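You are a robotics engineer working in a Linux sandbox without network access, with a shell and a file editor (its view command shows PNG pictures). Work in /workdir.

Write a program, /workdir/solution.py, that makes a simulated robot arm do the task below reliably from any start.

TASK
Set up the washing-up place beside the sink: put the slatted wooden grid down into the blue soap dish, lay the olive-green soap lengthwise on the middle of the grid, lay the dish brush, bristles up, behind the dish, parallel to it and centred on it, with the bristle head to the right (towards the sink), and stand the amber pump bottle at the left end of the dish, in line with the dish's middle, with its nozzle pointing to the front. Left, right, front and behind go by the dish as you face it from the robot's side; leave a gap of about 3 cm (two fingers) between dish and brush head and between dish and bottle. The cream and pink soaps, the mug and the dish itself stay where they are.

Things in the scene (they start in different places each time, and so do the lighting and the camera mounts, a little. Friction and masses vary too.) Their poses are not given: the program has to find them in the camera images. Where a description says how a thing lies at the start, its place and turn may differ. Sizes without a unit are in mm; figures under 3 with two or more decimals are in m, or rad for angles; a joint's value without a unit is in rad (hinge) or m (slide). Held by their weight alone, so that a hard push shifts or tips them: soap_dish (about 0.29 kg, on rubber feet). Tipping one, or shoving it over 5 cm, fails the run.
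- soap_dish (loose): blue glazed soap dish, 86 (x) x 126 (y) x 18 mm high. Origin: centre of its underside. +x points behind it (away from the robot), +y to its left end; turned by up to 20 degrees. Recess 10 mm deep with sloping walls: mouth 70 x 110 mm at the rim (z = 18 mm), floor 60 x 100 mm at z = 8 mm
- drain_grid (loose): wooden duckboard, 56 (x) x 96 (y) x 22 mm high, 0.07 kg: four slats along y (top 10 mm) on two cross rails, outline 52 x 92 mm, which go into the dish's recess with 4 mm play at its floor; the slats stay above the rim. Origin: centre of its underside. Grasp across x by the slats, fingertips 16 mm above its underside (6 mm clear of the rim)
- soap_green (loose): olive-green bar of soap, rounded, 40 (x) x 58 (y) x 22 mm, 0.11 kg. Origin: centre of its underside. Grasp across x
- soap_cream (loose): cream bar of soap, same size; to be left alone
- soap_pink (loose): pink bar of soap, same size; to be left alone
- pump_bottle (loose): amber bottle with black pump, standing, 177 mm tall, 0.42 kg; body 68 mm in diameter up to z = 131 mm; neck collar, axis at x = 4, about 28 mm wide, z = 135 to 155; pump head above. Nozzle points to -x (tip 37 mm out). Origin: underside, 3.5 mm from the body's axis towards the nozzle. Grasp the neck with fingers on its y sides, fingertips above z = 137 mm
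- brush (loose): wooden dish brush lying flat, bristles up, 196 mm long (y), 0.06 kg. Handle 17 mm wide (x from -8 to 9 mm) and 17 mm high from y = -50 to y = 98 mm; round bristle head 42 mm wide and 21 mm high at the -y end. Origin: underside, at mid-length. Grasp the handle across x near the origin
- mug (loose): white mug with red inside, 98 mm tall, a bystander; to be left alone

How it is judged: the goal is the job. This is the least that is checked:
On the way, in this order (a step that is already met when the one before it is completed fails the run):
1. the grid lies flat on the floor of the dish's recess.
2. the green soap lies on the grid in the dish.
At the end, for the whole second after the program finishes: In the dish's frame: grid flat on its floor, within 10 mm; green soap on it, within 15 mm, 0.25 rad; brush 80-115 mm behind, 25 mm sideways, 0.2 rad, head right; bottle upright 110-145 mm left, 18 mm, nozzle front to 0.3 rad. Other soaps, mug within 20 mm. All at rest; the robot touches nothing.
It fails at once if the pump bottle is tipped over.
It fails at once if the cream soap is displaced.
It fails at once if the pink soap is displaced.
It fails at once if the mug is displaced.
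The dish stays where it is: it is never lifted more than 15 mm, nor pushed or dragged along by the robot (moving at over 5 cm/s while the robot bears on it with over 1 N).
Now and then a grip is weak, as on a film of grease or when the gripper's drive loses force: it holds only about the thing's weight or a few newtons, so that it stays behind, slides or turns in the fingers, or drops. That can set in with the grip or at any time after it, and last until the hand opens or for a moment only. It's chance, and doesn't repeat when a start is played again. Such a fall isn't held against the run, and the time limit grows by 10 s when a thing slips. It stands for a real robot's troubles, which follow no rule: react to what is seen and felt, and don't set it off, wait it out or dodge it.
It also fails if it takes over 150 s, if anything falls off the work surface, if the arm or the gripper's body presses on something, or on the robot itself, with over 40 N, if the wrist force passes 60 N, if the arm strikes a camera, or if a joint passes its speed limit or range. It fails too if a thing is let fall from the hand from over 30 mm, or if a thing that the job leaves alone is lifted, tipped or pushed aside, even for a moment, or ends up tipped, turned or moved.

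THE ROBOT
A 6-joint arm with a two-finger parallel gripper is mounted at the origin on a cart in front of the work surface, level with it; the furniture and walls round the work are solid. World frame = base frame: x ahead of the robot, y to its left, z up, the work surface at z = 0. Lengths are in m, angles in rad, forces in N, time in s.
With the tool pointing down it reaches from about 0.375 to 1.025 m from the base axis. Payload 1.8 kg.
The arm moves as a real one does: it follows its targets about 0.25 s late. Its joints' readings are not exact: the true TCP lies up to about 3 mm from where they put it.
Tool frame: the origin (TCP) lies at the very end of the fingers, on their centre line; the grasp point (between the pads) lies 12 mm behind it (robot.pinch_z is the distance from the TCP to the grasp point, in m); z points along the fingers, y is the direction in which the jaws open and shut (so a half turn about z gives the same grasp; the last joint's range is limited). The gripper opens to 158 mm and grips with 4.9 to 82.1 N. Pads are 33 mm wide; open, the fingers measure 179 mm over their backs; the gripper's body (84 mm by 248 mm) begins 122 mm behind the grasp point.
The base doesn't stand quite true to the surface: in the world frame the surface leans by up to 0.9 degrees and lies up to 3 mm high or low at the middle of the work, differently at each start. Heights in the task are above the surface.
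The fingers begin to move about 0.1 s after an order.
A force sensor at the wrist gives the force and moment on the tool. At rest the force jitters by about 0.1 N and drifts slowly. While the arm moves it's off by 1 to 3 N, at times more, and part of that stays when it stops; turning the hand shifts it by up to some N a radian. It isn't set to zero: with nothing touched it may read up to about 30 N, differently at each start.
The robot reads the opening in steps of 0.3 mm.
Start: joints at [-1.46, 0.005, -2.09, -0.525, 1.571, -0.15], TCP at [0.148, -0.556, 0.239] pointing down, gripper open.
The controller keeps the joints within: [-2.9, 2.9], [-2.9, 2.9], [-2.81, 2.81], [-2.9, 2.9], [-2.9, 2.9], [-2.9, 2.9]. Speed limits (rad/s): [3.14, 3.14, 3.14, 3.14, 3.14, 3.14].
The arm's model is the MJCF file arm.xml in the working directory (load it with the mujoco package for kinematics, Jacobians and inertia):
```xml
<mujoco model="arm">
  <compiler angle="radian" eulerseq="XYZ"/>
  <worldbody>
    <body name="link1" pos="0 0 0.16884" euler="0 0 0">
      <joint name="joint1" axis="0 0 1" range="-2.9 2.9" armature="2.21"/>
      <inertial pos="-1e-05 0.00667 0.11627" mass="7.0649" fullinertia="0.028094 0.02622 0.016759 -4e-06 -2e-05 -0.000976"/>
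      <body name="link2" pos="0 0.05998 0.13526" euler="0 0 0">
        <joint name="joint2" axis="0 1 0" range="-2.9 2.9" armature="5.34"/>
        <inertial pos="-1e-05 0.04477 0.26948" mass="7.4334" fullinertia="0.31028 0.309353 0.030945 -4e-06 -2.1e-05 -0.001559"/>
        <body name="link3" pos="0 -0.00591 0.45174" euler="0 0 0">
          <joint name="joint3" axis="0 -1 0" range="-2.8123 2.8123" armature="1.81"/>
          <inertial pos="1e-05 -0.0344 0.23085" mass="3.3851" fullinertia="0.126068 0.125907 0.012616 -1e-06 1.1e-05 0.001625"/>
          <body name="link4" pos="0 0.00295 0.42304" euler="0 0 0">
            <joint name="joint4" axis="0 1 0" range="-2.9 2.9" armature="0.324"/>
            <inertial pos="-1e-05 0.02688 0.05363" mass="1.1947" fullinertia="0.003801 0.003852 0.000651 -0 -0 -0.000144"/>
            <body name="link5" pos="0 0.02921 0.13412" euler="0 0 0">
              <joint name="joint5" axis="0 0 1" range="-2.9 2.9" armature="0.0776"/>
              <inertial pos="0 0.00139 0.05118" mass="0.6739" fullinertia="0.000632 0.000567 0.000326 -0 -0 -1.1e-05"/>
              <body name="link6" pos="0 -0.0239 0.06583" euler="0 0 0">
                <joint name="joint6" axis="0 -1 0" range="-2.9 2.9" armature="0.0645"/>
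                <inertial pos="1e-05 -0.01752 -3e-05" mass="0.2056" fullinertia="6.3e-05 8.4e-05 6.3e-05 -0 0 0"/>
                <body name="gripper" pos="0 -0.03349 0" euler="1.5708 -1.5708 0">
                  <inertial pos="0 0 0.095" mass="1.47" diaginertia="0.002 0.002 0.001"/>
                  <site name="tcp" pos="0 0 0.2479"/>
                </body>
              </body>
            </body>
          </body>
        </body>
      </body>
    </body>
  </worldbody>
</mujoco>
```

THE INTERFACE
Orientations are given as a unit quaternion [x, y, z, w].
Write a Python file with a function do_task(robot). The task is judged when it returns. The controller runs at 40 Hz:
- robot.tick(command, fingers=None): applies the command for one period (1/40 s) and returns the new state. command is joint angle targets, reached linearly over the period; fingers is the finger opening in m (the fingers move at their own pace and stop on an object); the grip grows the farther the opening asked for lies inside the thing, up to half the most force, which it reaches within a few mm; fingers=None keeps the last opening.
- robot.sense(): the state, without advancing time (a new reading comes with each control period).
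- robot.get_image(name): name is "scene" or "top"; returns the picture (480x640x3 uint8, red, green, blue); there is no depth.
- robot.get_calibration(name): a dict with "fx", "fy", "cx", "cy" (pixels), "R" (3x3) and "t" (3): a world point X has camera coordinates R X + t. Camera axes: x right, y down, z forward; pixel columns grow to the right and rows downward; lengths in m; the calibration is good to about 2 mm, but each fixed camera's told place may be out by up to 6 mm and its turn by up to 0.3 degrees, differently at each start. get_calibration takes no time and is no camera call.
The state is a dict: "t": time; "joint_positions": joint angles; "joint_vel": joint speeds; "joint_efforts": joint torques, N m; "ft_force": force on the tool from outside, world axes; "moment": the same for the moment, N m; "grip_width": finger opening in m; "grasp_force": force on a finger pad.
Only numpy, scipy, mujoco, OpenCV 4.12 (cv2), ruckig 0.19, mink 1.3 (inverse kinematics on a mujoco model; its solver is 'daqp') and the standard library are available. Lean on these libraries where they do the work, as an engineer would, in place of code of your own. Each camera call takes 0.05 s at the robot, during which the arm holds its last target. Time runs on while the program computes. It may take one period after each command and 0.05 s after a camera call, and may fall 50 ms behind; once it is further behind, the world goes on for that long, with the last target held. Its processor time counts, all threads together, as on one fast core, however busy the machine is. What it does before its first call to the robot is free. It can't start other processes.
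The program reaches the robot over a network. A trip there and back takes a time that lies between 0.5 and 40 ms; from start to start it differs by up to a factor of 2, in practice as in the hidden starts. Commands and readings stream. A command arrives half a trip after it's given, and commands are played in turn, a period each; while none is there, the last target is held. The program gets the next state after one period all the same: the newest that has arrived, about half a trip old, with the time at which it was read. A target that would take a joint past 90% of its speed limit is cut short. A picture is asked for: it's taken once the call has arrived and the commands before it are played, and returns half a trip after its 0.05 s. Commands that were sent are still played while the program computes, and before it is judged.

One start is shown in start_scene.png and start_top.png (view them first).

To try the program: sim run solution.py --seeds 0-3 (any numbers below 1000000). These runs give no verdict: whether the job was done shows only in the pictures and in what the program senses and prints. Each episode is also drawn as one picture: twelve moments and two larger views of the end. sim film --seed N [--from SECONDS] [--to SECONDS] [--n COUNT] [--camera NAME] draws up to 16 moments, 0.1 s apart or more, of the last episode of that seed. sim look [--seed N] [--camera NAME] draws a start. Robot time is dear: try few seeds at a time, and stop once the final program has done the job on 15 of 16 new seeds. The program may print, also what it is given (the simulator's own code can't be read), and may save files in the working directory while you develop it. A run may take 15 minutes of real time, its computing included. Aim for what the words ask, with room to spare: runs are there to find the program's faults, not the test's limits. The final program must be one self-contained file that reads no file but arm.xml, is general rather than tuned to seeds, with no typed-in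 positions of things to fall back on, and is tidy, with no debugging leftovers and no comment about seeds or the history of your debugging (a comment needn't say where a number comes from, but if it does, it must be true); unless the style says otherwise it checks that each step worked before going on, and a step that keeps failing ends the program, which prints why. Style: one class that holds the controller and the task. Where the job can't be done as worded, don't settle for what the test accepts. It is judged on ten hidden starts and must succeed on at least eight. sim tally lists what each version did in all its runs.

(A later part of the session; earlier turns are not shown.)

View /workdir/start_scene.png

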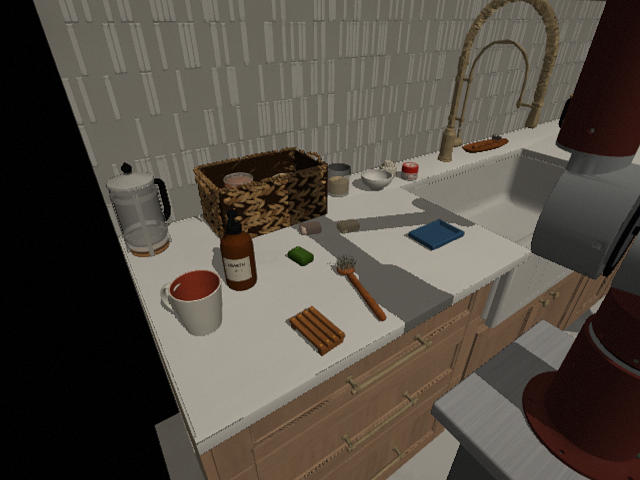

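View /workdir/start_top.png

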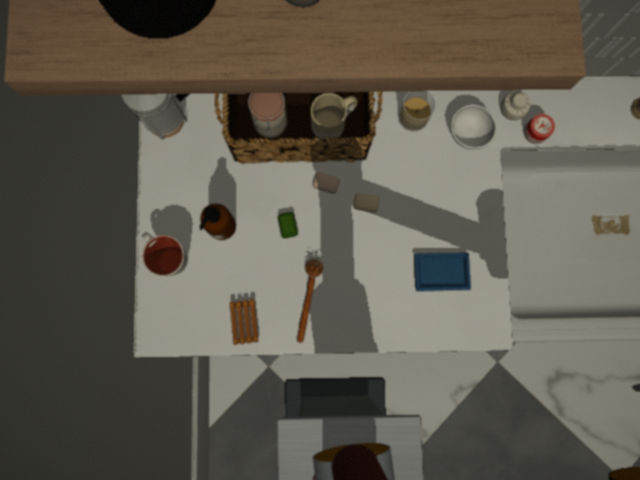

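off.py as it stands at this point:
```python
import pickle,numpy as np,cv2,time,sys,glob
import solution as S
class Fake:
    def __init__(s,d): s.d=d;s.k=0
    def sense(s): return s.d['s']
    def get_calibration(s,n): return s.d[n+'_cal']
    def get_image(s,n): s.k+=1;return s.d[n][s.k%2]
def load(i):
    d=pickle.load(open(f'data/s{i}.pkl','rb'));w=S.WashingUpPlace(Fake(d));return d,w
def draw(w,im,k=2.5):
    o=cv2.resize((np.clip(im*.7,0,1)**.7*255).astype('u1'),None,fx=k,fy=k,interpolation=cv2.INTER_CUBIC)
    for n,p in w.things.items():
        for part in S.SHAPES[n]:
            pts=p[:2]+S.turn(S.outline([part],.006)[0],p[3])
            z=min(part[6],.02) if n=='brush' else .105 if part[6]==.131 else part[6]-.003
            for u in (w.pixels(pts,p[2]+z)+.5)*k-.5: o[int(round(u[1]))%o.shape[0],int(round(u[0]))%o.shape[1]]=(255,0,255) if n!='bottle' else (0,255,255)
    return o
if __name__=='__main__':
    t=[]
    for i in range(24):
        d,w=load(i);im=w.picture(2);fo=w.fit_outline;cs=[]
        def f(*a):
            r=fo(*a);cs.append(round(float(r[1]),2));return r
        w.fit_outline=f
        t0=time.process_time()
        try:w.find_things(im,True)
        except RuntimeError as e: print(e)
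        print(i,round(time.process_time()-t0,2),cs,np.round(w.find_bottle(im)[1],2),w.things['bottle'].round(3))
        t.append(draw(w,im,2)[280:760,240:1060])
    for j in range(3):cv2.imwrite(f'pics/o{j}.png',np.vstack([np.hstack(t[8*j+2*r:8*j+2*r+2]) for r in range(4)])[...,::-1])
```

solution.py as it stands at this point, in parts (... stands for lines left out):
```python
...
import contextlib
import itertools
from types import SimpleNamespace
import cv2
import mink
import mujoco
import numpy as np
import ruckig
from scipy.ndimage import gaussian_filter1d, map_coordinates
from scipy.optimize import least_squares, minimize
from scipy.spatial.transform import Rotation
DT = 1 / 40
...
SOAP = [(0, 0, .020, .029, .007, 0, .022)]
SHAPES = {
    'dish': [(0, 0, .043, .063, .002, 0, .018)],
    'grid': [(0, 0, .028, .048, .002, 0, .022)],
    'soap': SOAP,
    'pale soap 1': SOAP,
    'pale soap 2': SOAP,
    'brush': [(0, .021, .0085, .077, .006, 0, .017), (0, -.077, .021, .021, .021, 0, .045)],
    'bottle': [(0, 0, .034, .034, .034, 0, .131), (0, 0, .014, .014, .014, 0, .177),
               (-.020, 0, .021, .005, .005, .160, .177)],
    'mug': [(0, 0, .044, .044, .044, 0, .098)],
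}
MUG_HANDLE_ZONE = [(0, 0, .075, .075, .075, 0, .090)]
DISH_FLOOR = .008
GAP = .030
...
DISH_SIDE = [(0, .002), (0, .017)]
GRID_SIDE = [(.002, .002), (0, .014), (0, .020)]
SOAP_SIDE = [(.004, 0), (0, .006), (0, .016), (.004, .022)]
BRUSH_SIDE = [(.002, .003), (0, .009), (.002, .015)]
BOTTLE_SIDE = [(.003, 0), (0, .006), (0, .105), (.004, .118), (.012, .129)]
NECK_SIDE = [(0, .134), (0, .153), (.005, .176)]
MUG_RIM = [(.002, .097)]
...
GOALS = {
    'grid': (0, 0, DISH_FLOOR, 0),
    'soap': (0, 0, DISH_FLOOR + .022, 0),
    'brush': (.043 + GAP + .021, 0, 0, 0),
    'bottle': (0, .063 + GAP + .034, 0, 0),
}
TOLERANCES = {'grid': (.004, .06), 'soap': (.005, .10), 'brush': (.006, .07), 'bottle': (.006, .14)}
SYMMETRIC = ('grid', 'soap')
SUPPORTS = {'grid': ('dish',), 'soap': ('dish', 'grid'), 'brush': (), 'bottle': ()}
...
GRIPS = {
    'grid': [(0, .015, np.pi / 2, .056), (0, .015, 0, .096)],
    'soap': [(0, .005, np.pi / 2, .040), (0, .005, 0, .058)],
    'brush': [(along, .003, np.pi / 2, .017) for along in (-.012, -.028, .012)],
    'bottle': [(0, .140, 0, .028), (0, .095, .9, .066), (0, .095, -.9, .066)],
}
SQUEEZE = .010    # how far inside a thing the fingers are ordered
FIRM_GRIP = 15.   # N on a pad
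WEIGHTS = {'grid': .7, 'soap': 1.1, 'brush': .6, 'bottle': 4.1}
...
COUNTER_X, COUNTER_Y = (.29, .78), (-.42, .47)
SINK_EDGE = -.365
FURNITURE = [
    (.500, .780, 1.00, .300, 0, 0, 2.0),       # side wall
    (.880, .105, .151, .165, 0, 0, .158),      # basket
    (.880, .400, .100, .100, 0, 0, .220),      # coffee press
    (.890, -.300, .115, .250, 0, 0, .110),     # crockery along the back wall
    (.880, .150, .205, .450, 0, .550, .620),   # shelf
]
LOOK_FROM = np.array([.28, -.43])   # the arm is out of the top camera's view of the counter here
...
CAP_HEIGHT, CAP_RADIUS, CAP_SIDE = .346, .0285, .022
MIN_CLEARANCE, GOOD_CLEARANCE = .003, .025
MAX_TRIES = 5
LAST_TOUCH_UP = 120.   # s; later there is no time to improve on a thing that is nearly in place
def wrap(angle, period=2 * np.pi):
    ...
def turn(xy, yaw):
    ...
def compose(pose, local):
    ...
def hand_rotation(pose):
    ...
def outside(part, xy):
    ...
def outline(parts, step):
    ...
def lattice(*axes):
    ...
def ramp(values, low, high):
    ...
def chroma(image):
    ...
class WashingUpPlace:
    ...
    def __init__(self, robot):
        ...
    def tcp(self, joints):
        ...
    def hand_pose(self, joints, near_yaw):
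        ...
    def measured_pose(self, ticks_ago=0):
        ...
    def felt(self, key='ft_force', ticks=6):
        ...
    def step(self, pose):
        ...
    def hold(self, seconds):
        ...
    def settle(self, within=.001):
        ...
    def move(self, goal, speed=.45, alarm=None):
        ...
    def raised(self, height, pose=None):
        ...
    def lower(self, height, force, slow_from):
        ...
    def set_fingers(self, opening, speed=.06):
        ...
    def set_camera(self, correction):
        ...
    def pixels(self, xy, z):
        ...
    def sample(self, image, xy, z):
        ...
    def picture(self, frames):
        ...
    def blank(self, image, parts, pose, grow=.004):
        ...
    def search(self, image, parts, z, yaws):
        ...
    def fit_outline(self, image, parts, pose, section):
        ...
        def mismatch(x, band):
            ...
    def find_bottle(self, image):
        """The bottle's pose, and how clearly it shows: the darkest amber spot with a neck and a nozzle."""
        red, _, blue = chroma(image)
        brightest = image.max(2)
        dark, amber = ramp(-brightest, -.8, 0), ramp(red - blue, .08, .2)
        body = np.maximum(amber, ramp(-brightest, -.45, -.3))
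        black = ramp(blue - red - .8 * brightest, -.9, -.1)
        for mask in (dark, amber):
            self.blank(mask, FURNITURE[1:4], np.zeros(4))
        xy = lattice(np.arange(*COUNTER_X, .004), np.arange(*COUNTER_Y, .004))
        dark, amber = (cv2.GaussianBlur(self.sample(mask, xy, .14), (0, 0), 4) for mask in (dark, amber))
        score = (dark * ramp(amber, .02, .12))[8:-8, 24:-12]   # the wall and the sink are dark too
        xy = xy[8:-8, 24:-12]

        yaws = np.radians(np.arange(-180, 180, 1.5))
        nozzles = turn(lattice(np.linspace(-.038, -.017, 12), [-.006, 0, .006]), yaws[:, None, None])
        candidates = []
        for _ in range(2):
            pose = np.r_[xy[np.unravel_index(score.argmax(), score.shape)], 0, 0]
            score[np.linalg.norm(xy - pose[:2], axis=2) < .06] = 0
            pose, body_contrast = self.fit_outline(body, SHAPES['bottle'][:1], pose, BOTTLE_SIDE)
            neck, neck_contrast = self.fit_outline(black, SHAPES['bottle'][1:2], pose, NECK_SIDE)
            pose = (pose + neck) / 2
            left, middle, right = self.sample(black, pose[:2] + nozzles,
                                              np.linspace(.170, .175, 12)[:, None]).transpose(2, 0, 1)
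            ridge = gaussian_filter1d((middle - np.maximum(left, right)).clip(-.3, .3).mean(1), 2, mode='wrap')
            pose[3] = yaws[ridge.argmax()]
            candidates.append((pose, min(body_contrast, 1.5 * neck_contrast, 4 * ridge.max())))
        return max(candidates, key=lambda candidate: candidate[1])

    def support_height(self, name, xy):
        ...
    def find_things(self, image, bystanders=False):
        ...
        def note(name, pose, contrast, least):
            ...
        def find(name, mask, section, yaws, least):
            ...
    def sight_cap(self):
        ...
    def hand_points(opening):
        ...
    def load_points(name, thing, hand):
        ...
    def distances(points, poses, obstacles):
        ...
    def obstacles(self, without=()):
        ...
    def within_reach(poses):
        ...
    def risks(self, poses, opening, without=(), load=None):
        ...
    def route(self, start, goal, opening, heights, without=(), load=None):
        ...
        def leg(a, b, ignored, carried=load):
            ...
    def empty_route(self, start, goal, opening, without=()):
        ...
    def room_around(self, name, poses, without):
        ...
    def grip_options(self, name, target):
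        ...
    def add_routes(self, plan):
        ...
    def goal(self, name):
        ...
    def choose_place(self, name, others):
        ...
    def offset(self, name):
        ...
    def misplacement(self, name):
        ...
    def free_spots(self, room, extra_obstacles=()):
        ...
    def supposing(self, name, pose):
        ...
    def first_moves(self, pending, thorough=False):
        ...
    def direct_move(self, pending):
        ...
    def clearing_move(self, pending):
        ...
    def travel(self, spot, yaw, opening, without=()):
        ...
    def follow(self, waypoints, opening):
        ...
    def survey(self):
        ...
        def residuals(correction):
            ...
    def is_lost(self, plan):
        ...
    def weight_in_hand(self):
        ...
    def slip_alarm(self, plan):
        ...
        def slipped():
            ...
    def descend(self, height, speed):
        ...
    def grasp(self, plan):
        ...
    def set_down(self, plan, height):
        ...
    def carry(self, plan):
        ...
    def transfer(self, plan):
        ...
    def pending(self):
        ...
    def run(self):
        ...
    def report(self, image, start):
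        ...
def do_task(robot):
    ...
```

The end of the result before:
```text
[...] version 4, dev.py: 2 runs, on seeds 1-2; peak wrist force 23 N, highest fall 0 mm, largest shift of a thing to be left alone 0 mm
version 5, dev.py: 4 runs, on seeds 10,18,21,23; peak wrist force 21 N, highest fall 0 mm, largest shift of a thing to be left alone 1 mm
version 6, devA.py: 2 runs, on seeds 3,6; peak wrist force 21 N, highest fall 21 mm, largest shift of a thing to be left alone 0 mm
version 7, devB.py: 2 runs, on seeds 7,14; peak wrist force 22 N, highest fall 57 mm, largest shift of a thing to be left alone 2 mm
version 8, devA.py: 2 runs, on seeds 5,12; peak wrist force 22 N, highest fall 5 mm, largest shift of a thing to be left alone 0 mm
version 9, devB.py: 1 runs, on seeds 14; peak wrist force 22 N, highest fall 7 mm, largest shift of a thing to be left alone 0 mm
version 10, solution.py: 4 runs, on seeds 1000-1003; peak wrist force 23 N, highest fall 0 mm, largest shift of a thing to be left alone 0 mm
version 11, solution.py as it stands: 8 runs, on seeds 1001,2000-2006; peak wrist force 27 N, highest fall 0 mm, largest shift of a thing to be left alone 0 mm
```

```bash
cd /workdir && cat > pert.py <<'E'
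import sys,numpy as np,time
import solution as S
from off import load
from scipy.spatial.transform import Rotation
from multiprocessing import Pool
def one(i):
    rng=np.random.default_rng(i);d,w=load(i);im=w.picture(2)
    res=[];conf=[];bad=0
    for k in range(14):
        w.counter_R=Rotation.from_rotvec(np.r_[rng.uniform(-.011,.011,2),0]).as_matrix()
        w.counter_t=np.array([0,0,0.]);w.counter_t[2]=-(w.counter_R@[.55,0,0])[2]+rng.uniform(-.003,.003)
        w.set_camera(np.r_[rng.uniform(-.005,.005,3),rng.uniform(-.004,.004,3)])
        try:
            w.find_things(im,True)
        except RuntimeError as e: bad+=1;print(i,e);continue
        conf.append(w.find_bottle(im)[1])
        pale=sorted([w.things[f'pale soap {j}'] for j in (1,2)],key=lambda p:p[1]+.3*p[0])
        ps=[w.things[n] for n in ('bottle','dish','grid','soap','brush','mug')]+pale
        res.append([np.r_[w.pixels(p[:2],.14 if j==0 else .01),p[3]] for j,p in enumerate(ps)])
    r=np.array(res);dv=r-np.median(r,0);
    dv[:,:,2]=S.wrap(r[:,:,2]-r[0,:,2],np.array([2,1,1,1,2,2,1,1])*np.pi)
    return f'{i:2d} bad {bad} conf {min(conf):.2f}-{max(conf):.2f} px {np.abs(dv[...,:2]).max((0,2)).round(1)} rad {np.abs(dv[...,2]).max(0).round(2)}'
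if __name__=='__main__':
    np.set_printoptions(linewidth=200,suppress=True)
    for l in Pool(4).map(one,range(27)):print(l)
E
nproc; time OMP_NUM_THREADS=1 python pert.py
```

```text
4
26 cannot make out the bottle in the top picture
26 cannot make out the bottle in the top picture
26 cannot make out the bottle in the top picture
 0 bad 0 conf 0.87-0.90 px [0.3 0.1 0.  0.  0.2 0.5 0.  0. ] rad [0.05 0.   0.01 0.01 0.   0.   0.01 0.01]
 1 bad 0 conf 0.73-0.83 px [0.2 0.1 0.1 0.  0.1 0.5 0.  0.1] rad [0.03 0.   0.01 0.01 0.   0.   0.01 0.01]
 2 bad 0 conf 0.71-0.82 px [0.3 0.  0.1 0.  0.2 0.5 0.  0. ] rad [0.05 0.   0.01 0.02 0.01 0.   0.01 0.02]
 3 bad 0 conf 0.81-0.87 px [0.2 0.  0.  0.  0.2 0.5 0.1 0. ] rad [0.05 0.01 0.01 0.01 0.01 0.   0.01 0.01]
 4 bad 0 conf 0.87-0.90 px [0.3 0.  0.1 0.  0.4 0.5 0.  0. ] rad [0.05 0.01 0.01 0.   0.01 0.   0.01 0.01]
 5 bad 0 conf 0.65-0.77 px [0.3 0.  0.1 0.1 0.3 0.5 0.  0. ] rad [0.03 0.01 0.01 0.01 0.01 0.   0.01 0.01]
 6 bad 0 conf 0.54-0.55 px [0.3 0.  0.  0.  0.1 0.6 0.  0. ] rad [0.05 0.01 0.   0.01 0.   0.   0.01 0.01]
 7 bad 0 conf 0.56-0.69 px [0.3 0.  0.1 0.  0.2 0.5 0.1 0. ] rad [0.03 0.01 0.01 0.01 0.01 0.   0.01 0.01]
 8 bad 0 conf 0.78-0.81 px [0.2 0.  0.  0.  0.1 0.4 0.1 0. ] rad [0.03 0.01 0.01 0.01 0.01 0.   0.01 0.01]
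 9 bad 0 conf 0.80-0.82 px [0.2 0.  0.  0.  0.2 0.4 0.  0. ] rad [0.03 0.01 0.01 0.01 0.01 0.   0.01 0.01]
10 bad 0 conf 0.58-0.59 px [0.2 0.  0.1 0.  0.2 0.5 0.  0. ] rad [0.05 0.   0.   0.01 0.   0.   0.01 0.  ]
11 bad 0 conf 0.69-0.82 px [0.3 0.  0.1 0.  0.3 0.5 0.  0. ] rad [0.03 0.01 0.01 0.01 0.01 0.   0.01 0.01]
12 bad 0 conf 0.64-0.79 px [0.3 0.  0.1 0.  0.2 0.5 0.  0.1] rad [0.05 0.01 0.01 0.01 0.01 0.   0.01 0.01]
13 bad 0 conf 0.44-0.49 px [0.3 0.  0.1 0.  0.1 0.6 0.  0.4] rad [0.05 0.01 0.01 0.01 0.01 0.   0.01 0.01]
14 bad 0 conf 0.85-0.90 px [0.3 0.  0.  0.  0.2 0.4 4.9 0.1] rad [0.05 0.01 0.01 0.01 0.01 0.   0.13 0.01]
15 bad 0 conf 0.56-0.60 px [0.2 0.  0.  0.  0.2 0.4 0.  0. ] rad [0.03 0.   0.   0.   0.   0.   0.01 0.01]
16 bad 0 conf 0.44-0.51 px [0.2 0.  0.  0.  0.3 0.5 0.1 0. ] rad [0.03 0.01 0.01 0.01 0.01 0.   0.01 0.01]
17 bad 0 conf 0.93-0.95 px [0.2 0.  0.  0.  0.1 0.5 0.  0. ] rad [0.05 0.   0.01 0.01 0.01 0.   0.01 0.01]
18 bad 0 conf 0.66-0.74 px [0.2 0.  0.  0.  0.3 0.5 0.  0. ] rad [0.03 0.   0.   0.01 0.   0.   0.01 0.01]
19 bad 0 conf 0.61-0.61 px [0.3 0.  0.  0.  0.1 0.5 0.  0. ] rad [0.03 0.01 0.01 0.01 0.01 0.   0.01 0.01]
20 bad 0 conf 0.57-0.62 px [0.3 0.  0.  0.  0.3 0.5 0.  0.1] rad [0.03 0.01 0.01 0.01 0.01 0.   0.01 0.01]
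21 bad 0 conf 0.46-0.49 px [0.2 0.  0.1 0.  0.  0.5 0.  0. ] rad [0.03 0.01 0.01 0.01 0.01 0.   0.01 0.01]
22 bad 0 conf 0.90-0.93 px [0.3 0.  0.  0.  0.1 0.5 0.  0. ] rad [0.05 0.01 0.01 0.01 0.01 0.   0.01 0.01]
23 bad 0 conf 0.75-0.83 px [0.3 0.  0.1 0.  0.2 0.6 0.  0. ] rad [0.03 0.   0.   0.01 0.   0.   0.   0.  ]
24 bad 0 conf 0.48-0.49 px [0.3 0.  0.  0.  0.1 0.5 0.  0.3] rad [0.03 0.   0.01 0.01 0.   0.   0.01 0.04]
25 bad 0 conf 0.79-0.88 px [0.2 0.  0.1 0.  0.2 0.4 0.  0. ] rad [0.03 0.01 0.   0.01 0.01 0.   0.   0.01]
26 bad 3 conf 0.52-0.53 px [0.2 0.  0.1 0.1 0.1 0.4 0.  0. ] rad [0.05 0.   0.   0.01 0.   0.   0.01 0.01]

real	1m3.155s
user	3m31.732s
sys	0m0.233s
```

```bash
cd /workdir && cat > dbg.py <<'E'
import numpy as np,cv2
import solution as S
from off import load,draw
rows=[]
for i in (26,13,16,21):
    d,w=load(i);im=w.picture(2);w.find_things(im,True);p=w.things['bottle']
    red,_,blue=S.chroma(im);br=im.max(2)
    dark,amber=S.ramp(-br,-.8,0),S.ramp(red-blue,.08,.2);body=np.maximum(amber,S.ramp(-br,-.45,-.3));black=S.ramp(blue-red-.8*br,-.9,-.1)
    u,v=w.pixels(p[:2],.1).astype(int)
    c=lambda m:cv2.resize((np.clip(m if m.ndim==3 else np.dstack([m]*3),0,1)*255).astype('u1')[v-35:v+35,u-35:u+35],None,fx=4,fy=4,interpolation=cv2.INTER_CUBIC)
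    rows.append(np.hstack([c(im*.8),c(dark),c(amber),c(body),c(black)]))
cv2.imwrite('pics/dbg.png',np.vstack(rows)[...,::-1])
d,w=load(14);im=w.picture(2);w.find_things(im,True);cv2.imwrite('pics/dbg2.png',draw(w,im,2.5)[350:950,300:1330,::-1])
E
python dbg.py
```

View /workdir/pics/dbg.png

View /workdir/pics/dbg2.png

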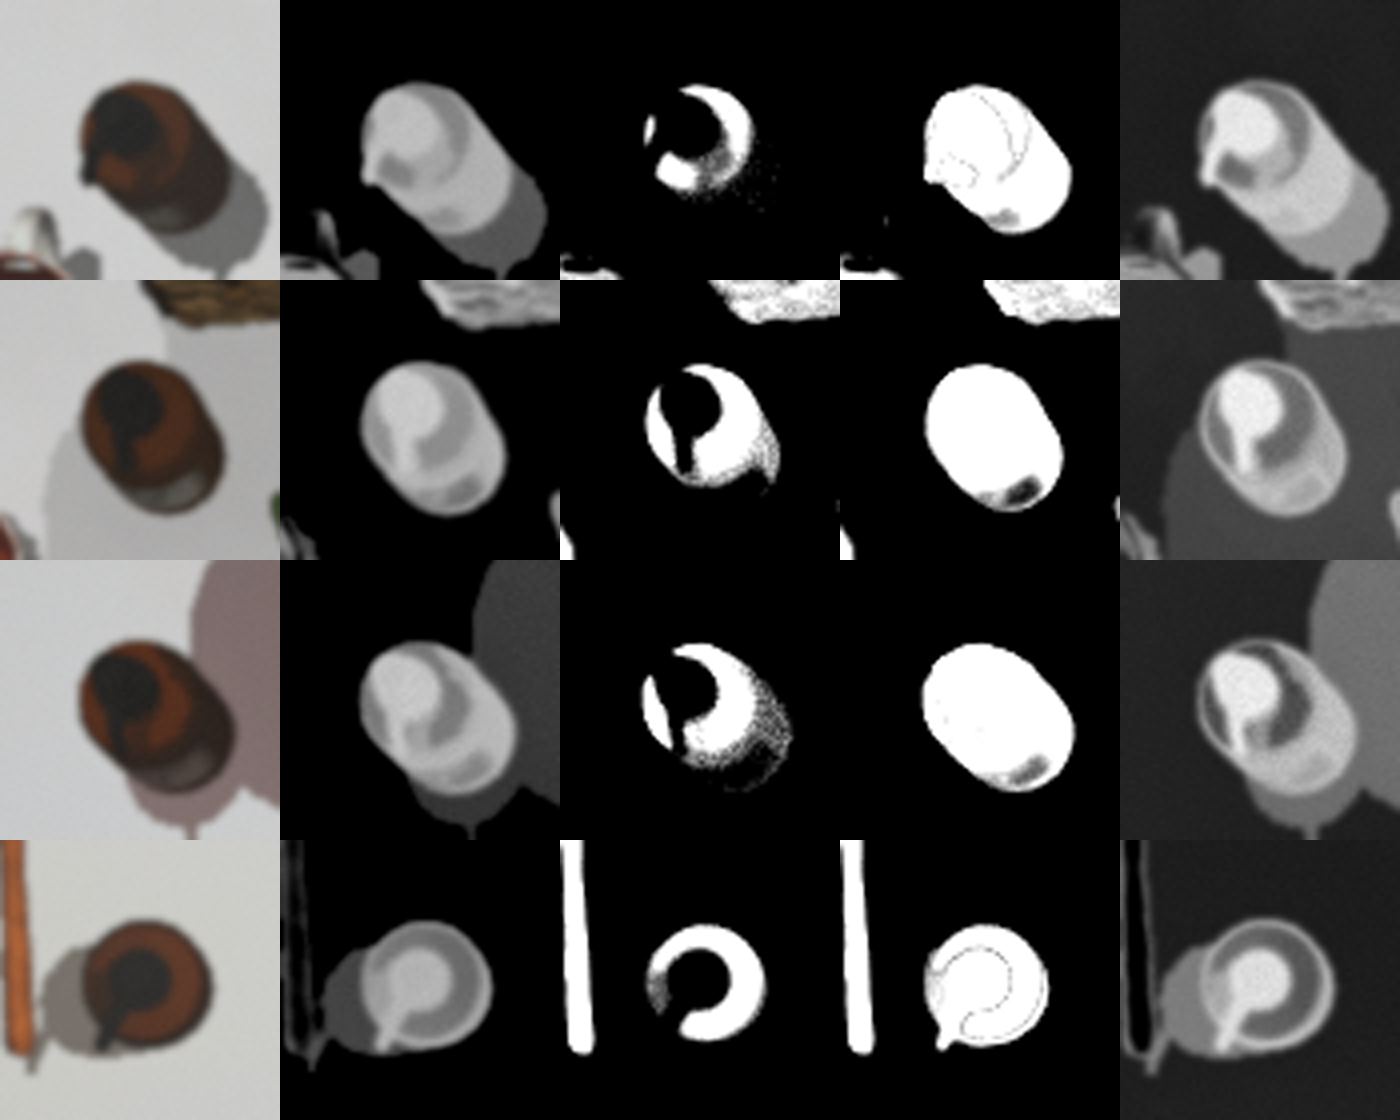

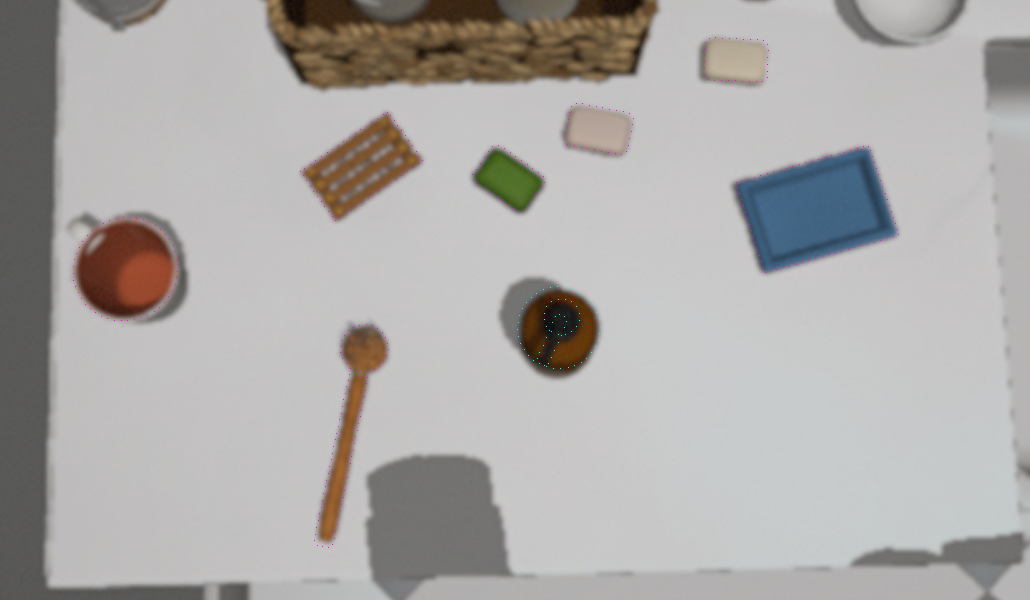

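```bash
cd /workdir && python - <<'E'
s=open('solution.py').read()
old=s[s.index("            pose = np.r_[xy[np.unravel_index(score.argmax(), score.shape)], 0, 0]\n"):s.index("            neck, neck_contrast = self.fit_outline(black")]
new='''            spot = xy[np.unravel_index(score.argmax(), score.shape)]
            score[np.linalg.norm(xy - spot, axis=2) < .06] = 0
            # The spot may lie anywhere up the bottle's side, so the fit starts from along its line of sight.
            lean = (spot - self.camera_at[:2]) / (self.camera_at[2] - .14)
            fits = [self.fit_outline(body, SHAPES['bottle'][:1], np.r_[spot + lower * lean, 0, 0], BOTTLE_SIDE)
                    for lower in (0, .04, .08)]
            pose, _ = max(fits, key=lambda fit: fit[1])
            pose, body_contrast = self.fit_outline(body, SHAPES['bottle'][:1], pose, BOTTLE_SIDE)
'''
open('solution.py','w').write(s.replace(old,new))
E
sed -i 's/range(14)/range(20)/' pert.py; time OMP_NUM_THREADS=1 python pert.py; OMP_NUM_THREADS=1 python off.py | cut -c1-10 | head -5; sed -n 650,690p solution.py
```

```text
 0 bad 0 conf 0.87-0.90 px [0.3 0.1 0.  0.  0.3 0.5 0.  0. ] rad [0.05 0.   0.01 0.01 0.   0.   0.01 0.01]
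 1 bad 0 conf 0.73-0.82 px [0.3 0.  0.1 0.  0.2 0.6 0.  0.1] rad [0.03 0.   0.01 0.01 0.01 0.   0.01 0.01]
 2 bad 0 conf 0.71-0.81 px [0.3 0.  0.  0.  0.2 0.5 0.  0. ] rad [0.05 0.   0.01 0.02 0.01 0.   0.01 0.02]
 3 bad 0 conf 0.83-0.87 px [0.2 0.  0.  0.1 0.2 0.5 0.1 0. ] rad [0.05 0.01 0.01 0.02 0.01 0.   0.01 0.01]
 4 bad 0 conf 0.87-0.90 px [0.3 0.  0.1 0.  0.4 0.6 0.  0. ] rad [0.05 0.01 0.01 0.   0.01 0.   0.01 0.01]
 5 bad 0 conf 0.66-0.77 px [0.3 0.  0.1 0.1 0.3 0.5 0.  0. ] rad [0.03 0.01 0.01 0.01 0.01 0.   0.01 0.01]
 6 bad 0 conf 0.54-0.55 px [0.3 0.  0.  0.  0.1 0.6 0.  0. ] rad [0.05 0.01 0.   0.01 0.01 0.   0.01 0.01]
 7 bad 0 conf 0.56-0.69 px [0.3 0.  0.1 0.  0.3 0.5 0.1 0. ] rad [0.03 0.01 0.01 0.01 0.01 0.   0.01 0.01]
 8 bad 0 conf 0.78-0.82 px [0.3 0.  0.  0.  0.1 0.4 0.1 0. ] rad [0.05 0.01 0.01 0.01 0.01 0.   0.01 0.01]
 9 bad 0 conf 0.79-0.82 px [0.2 0.  0.  0.  0.2 0.5 0.  0. ] rad [0.03 0.01 0.01 0.01 0.01 0.   0.01 0.01]
10 bad 0 conf 0.58-0.59 px [0.2 0.  0.1 0.  0.2 0.4 0.  0. ] rad [0.05 0.01 0.   0.01 0.   0.   0.01 0.01]
11 bad 0 conf 0.69-0.82 px [0.3 0.  0.1 0.  0.2 0.5 0.  0. ] rad [0.03 0.01 0.01 0.01 0.01 0.   0.01 0.01]
12 bad 0 conf 0.63-0.78 px [0.3 0.  0.1 0.  0.3 0.5 0.  0.1] rad [0.05 0.01 0.01 0.01 0.01 0.   0.01 0.01]
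13 bad 0 conf 0.44-0.49 px [0.2 0.  0.1 0.  0.1 0.5 0.  0.4] rad [0.05 0.01 0.01 0.01 0.01 0.   0.01 0.01]
14 bad 0 conf 0.85-0.90 px [0.3 0.  0.  0.  0.2 0.5 4.9 0.1] rad [0.05 0.01 0.01 0.01 0.01 0.   0.13 0.01]
15 bad 0 conf 0.56-0.60 px [0.2 0.  0.  0.  0.2 0.5 0.  0. ] rad [0.03 0.   0.   0.   0.   0.   0.01 0.01]
16 bad 0 conf 0.44-0.51 px [0.2 0.  0.  0.  0.3 0.5 0.1 0. ] rad [0.03 0.01 0.01 0.01 0.01 0.   0.01 0.01]
17 bad 0 conf 0.93-0.95 px [0.3 0.  0.  0.  0.2 0.5 0.  0. ] rad [0.05 0.01 0.01 0.01 0.01 0.   0.01 0.01]
18 bad 0 conf 0.66-0.74 px [0.3 0.  0.1 0.  0.3 0.5 0.  0. ] rad [0.03 0.   0.   0.01 0.   0.   0.01 0.01]
19 bad 0 conf 0.61-0.61 px [0.3 0.  0.  0.  0.2 0.5 0.  0. ] rad [0.03 0.01 0.01 0.01 0.01 0.   0.01 0.01]
20 bad 0 conf 0.57-0.62 px [0.3 0.  0.1 0.  0.3 0.4 0.  0.1] rad [0.03 0.01 0.01 0.01 0.01 0.   0.01 0.01]
21 bad 0 conf 0.46-0.49 px [0.4 0.  0.1 0.  0.1 0.6 0.  0.1] rad [0.03 0.01 0.01 0.01 0.01 0.   0.01 0.01]
22 bad 0 conf 0.90-0.93 px [0.3 0.  0.  0.  0.1 0.5 0.  0. ] rad [0.05 0.01 0.01 0.01 0.01 0.   0.01 0.01]
23 bad 0 conf 0.75-0.83 px [0.3 0.  0.1 0.  0.2 0.6 0.1 0. ] rad [0.03 0.   0.   0.01 0.   0.   0.01 0.  ]
24 bad 0 conf 0.48-0.49 px [0.3 0.  0.  0.  0.1 0.4 0.  0.3] rad [0.03 0.   0.01 0.01 0.   0.   0.01 0.04]
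25 bad 0 conf 0.79-0.88 px [0.2 0.  0.1 0.  0.2 0.5 0.  0. ] rad [0.03 0.01 0.01 0.01 0.01 0.   0.01 0.01]
26 bad 0 conf 0.52-0.53 px [0.3 0.  0.1 0.1 0.1 0.5 0.  0.1] rad [0.05 0.   0.   0.01 0.   0.   0.01 0.01]
0 0.56 [0.
1 0.55 [0.
2 0.56 [0.
3 0.53 [0.
4 0.54 [0.
    def first_moves(self, pending, thorough=False):
        """For the pending things that can go to their places now: (cost of all the rest, grip options)."""
        moves = []
        for rank, name in enumerate(pending):
            if name == 'soap' and 'grid' in pending:
                continue
            if not thorough and moves and min(cost for cost, _ in moves) < .25 * (rank + len(pending)):
                break
            options = self.grip_options(name, self.goal(name))
            if options:
                rest = [other for other in pending if other != name]
                with self.supposing(name, self.goal(name)):
                    later = min((cost for cost, _ in self.first_moves(rest)), default=20 * len(rest))
                moves.append((options[0].cost + .25 * rank + later, options))
        return sorted(moves, key=lambda move: move[0])

    def direct_move(self, pending):
        """A plan that takes one of the pending things to its place, or None."""
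        for thorough in (False, True):
            for _, options in self.first_moves(pending, thorough):
                for plan in options[:4]:
                    if self.add_routes(plan):
                        return plan
        return None

    def clearing_move(self, pending):
        """A plan that puts a thing aside so that a pending one can then go to its place, or None."""
        spots = self.free_spots(.06, [(SHAPES[name], self.goal(name)) for name in GOALS])
        for name in sorted(GOALS, key=lambda name: name not in pending):
            thing = self.things[name]
            for spot in spots[np.argsort(np.linalg.norm(spots - thing[:2], axis=1))[:60:15]]:
                aside = np.r_[spot, 0, thing[3]]
                for plan in self.grip_options(name, aside)[:1]:
                    with self.supposing(name, aside):
                        helps = self.direct_move(pending)
                    if helps and self.add_routes(plan):
                        return plan
        return None

    # ----------------------------------------------------------------- task


real	1m55.186s
user	6m25.665s
sys	0m0.228s
```

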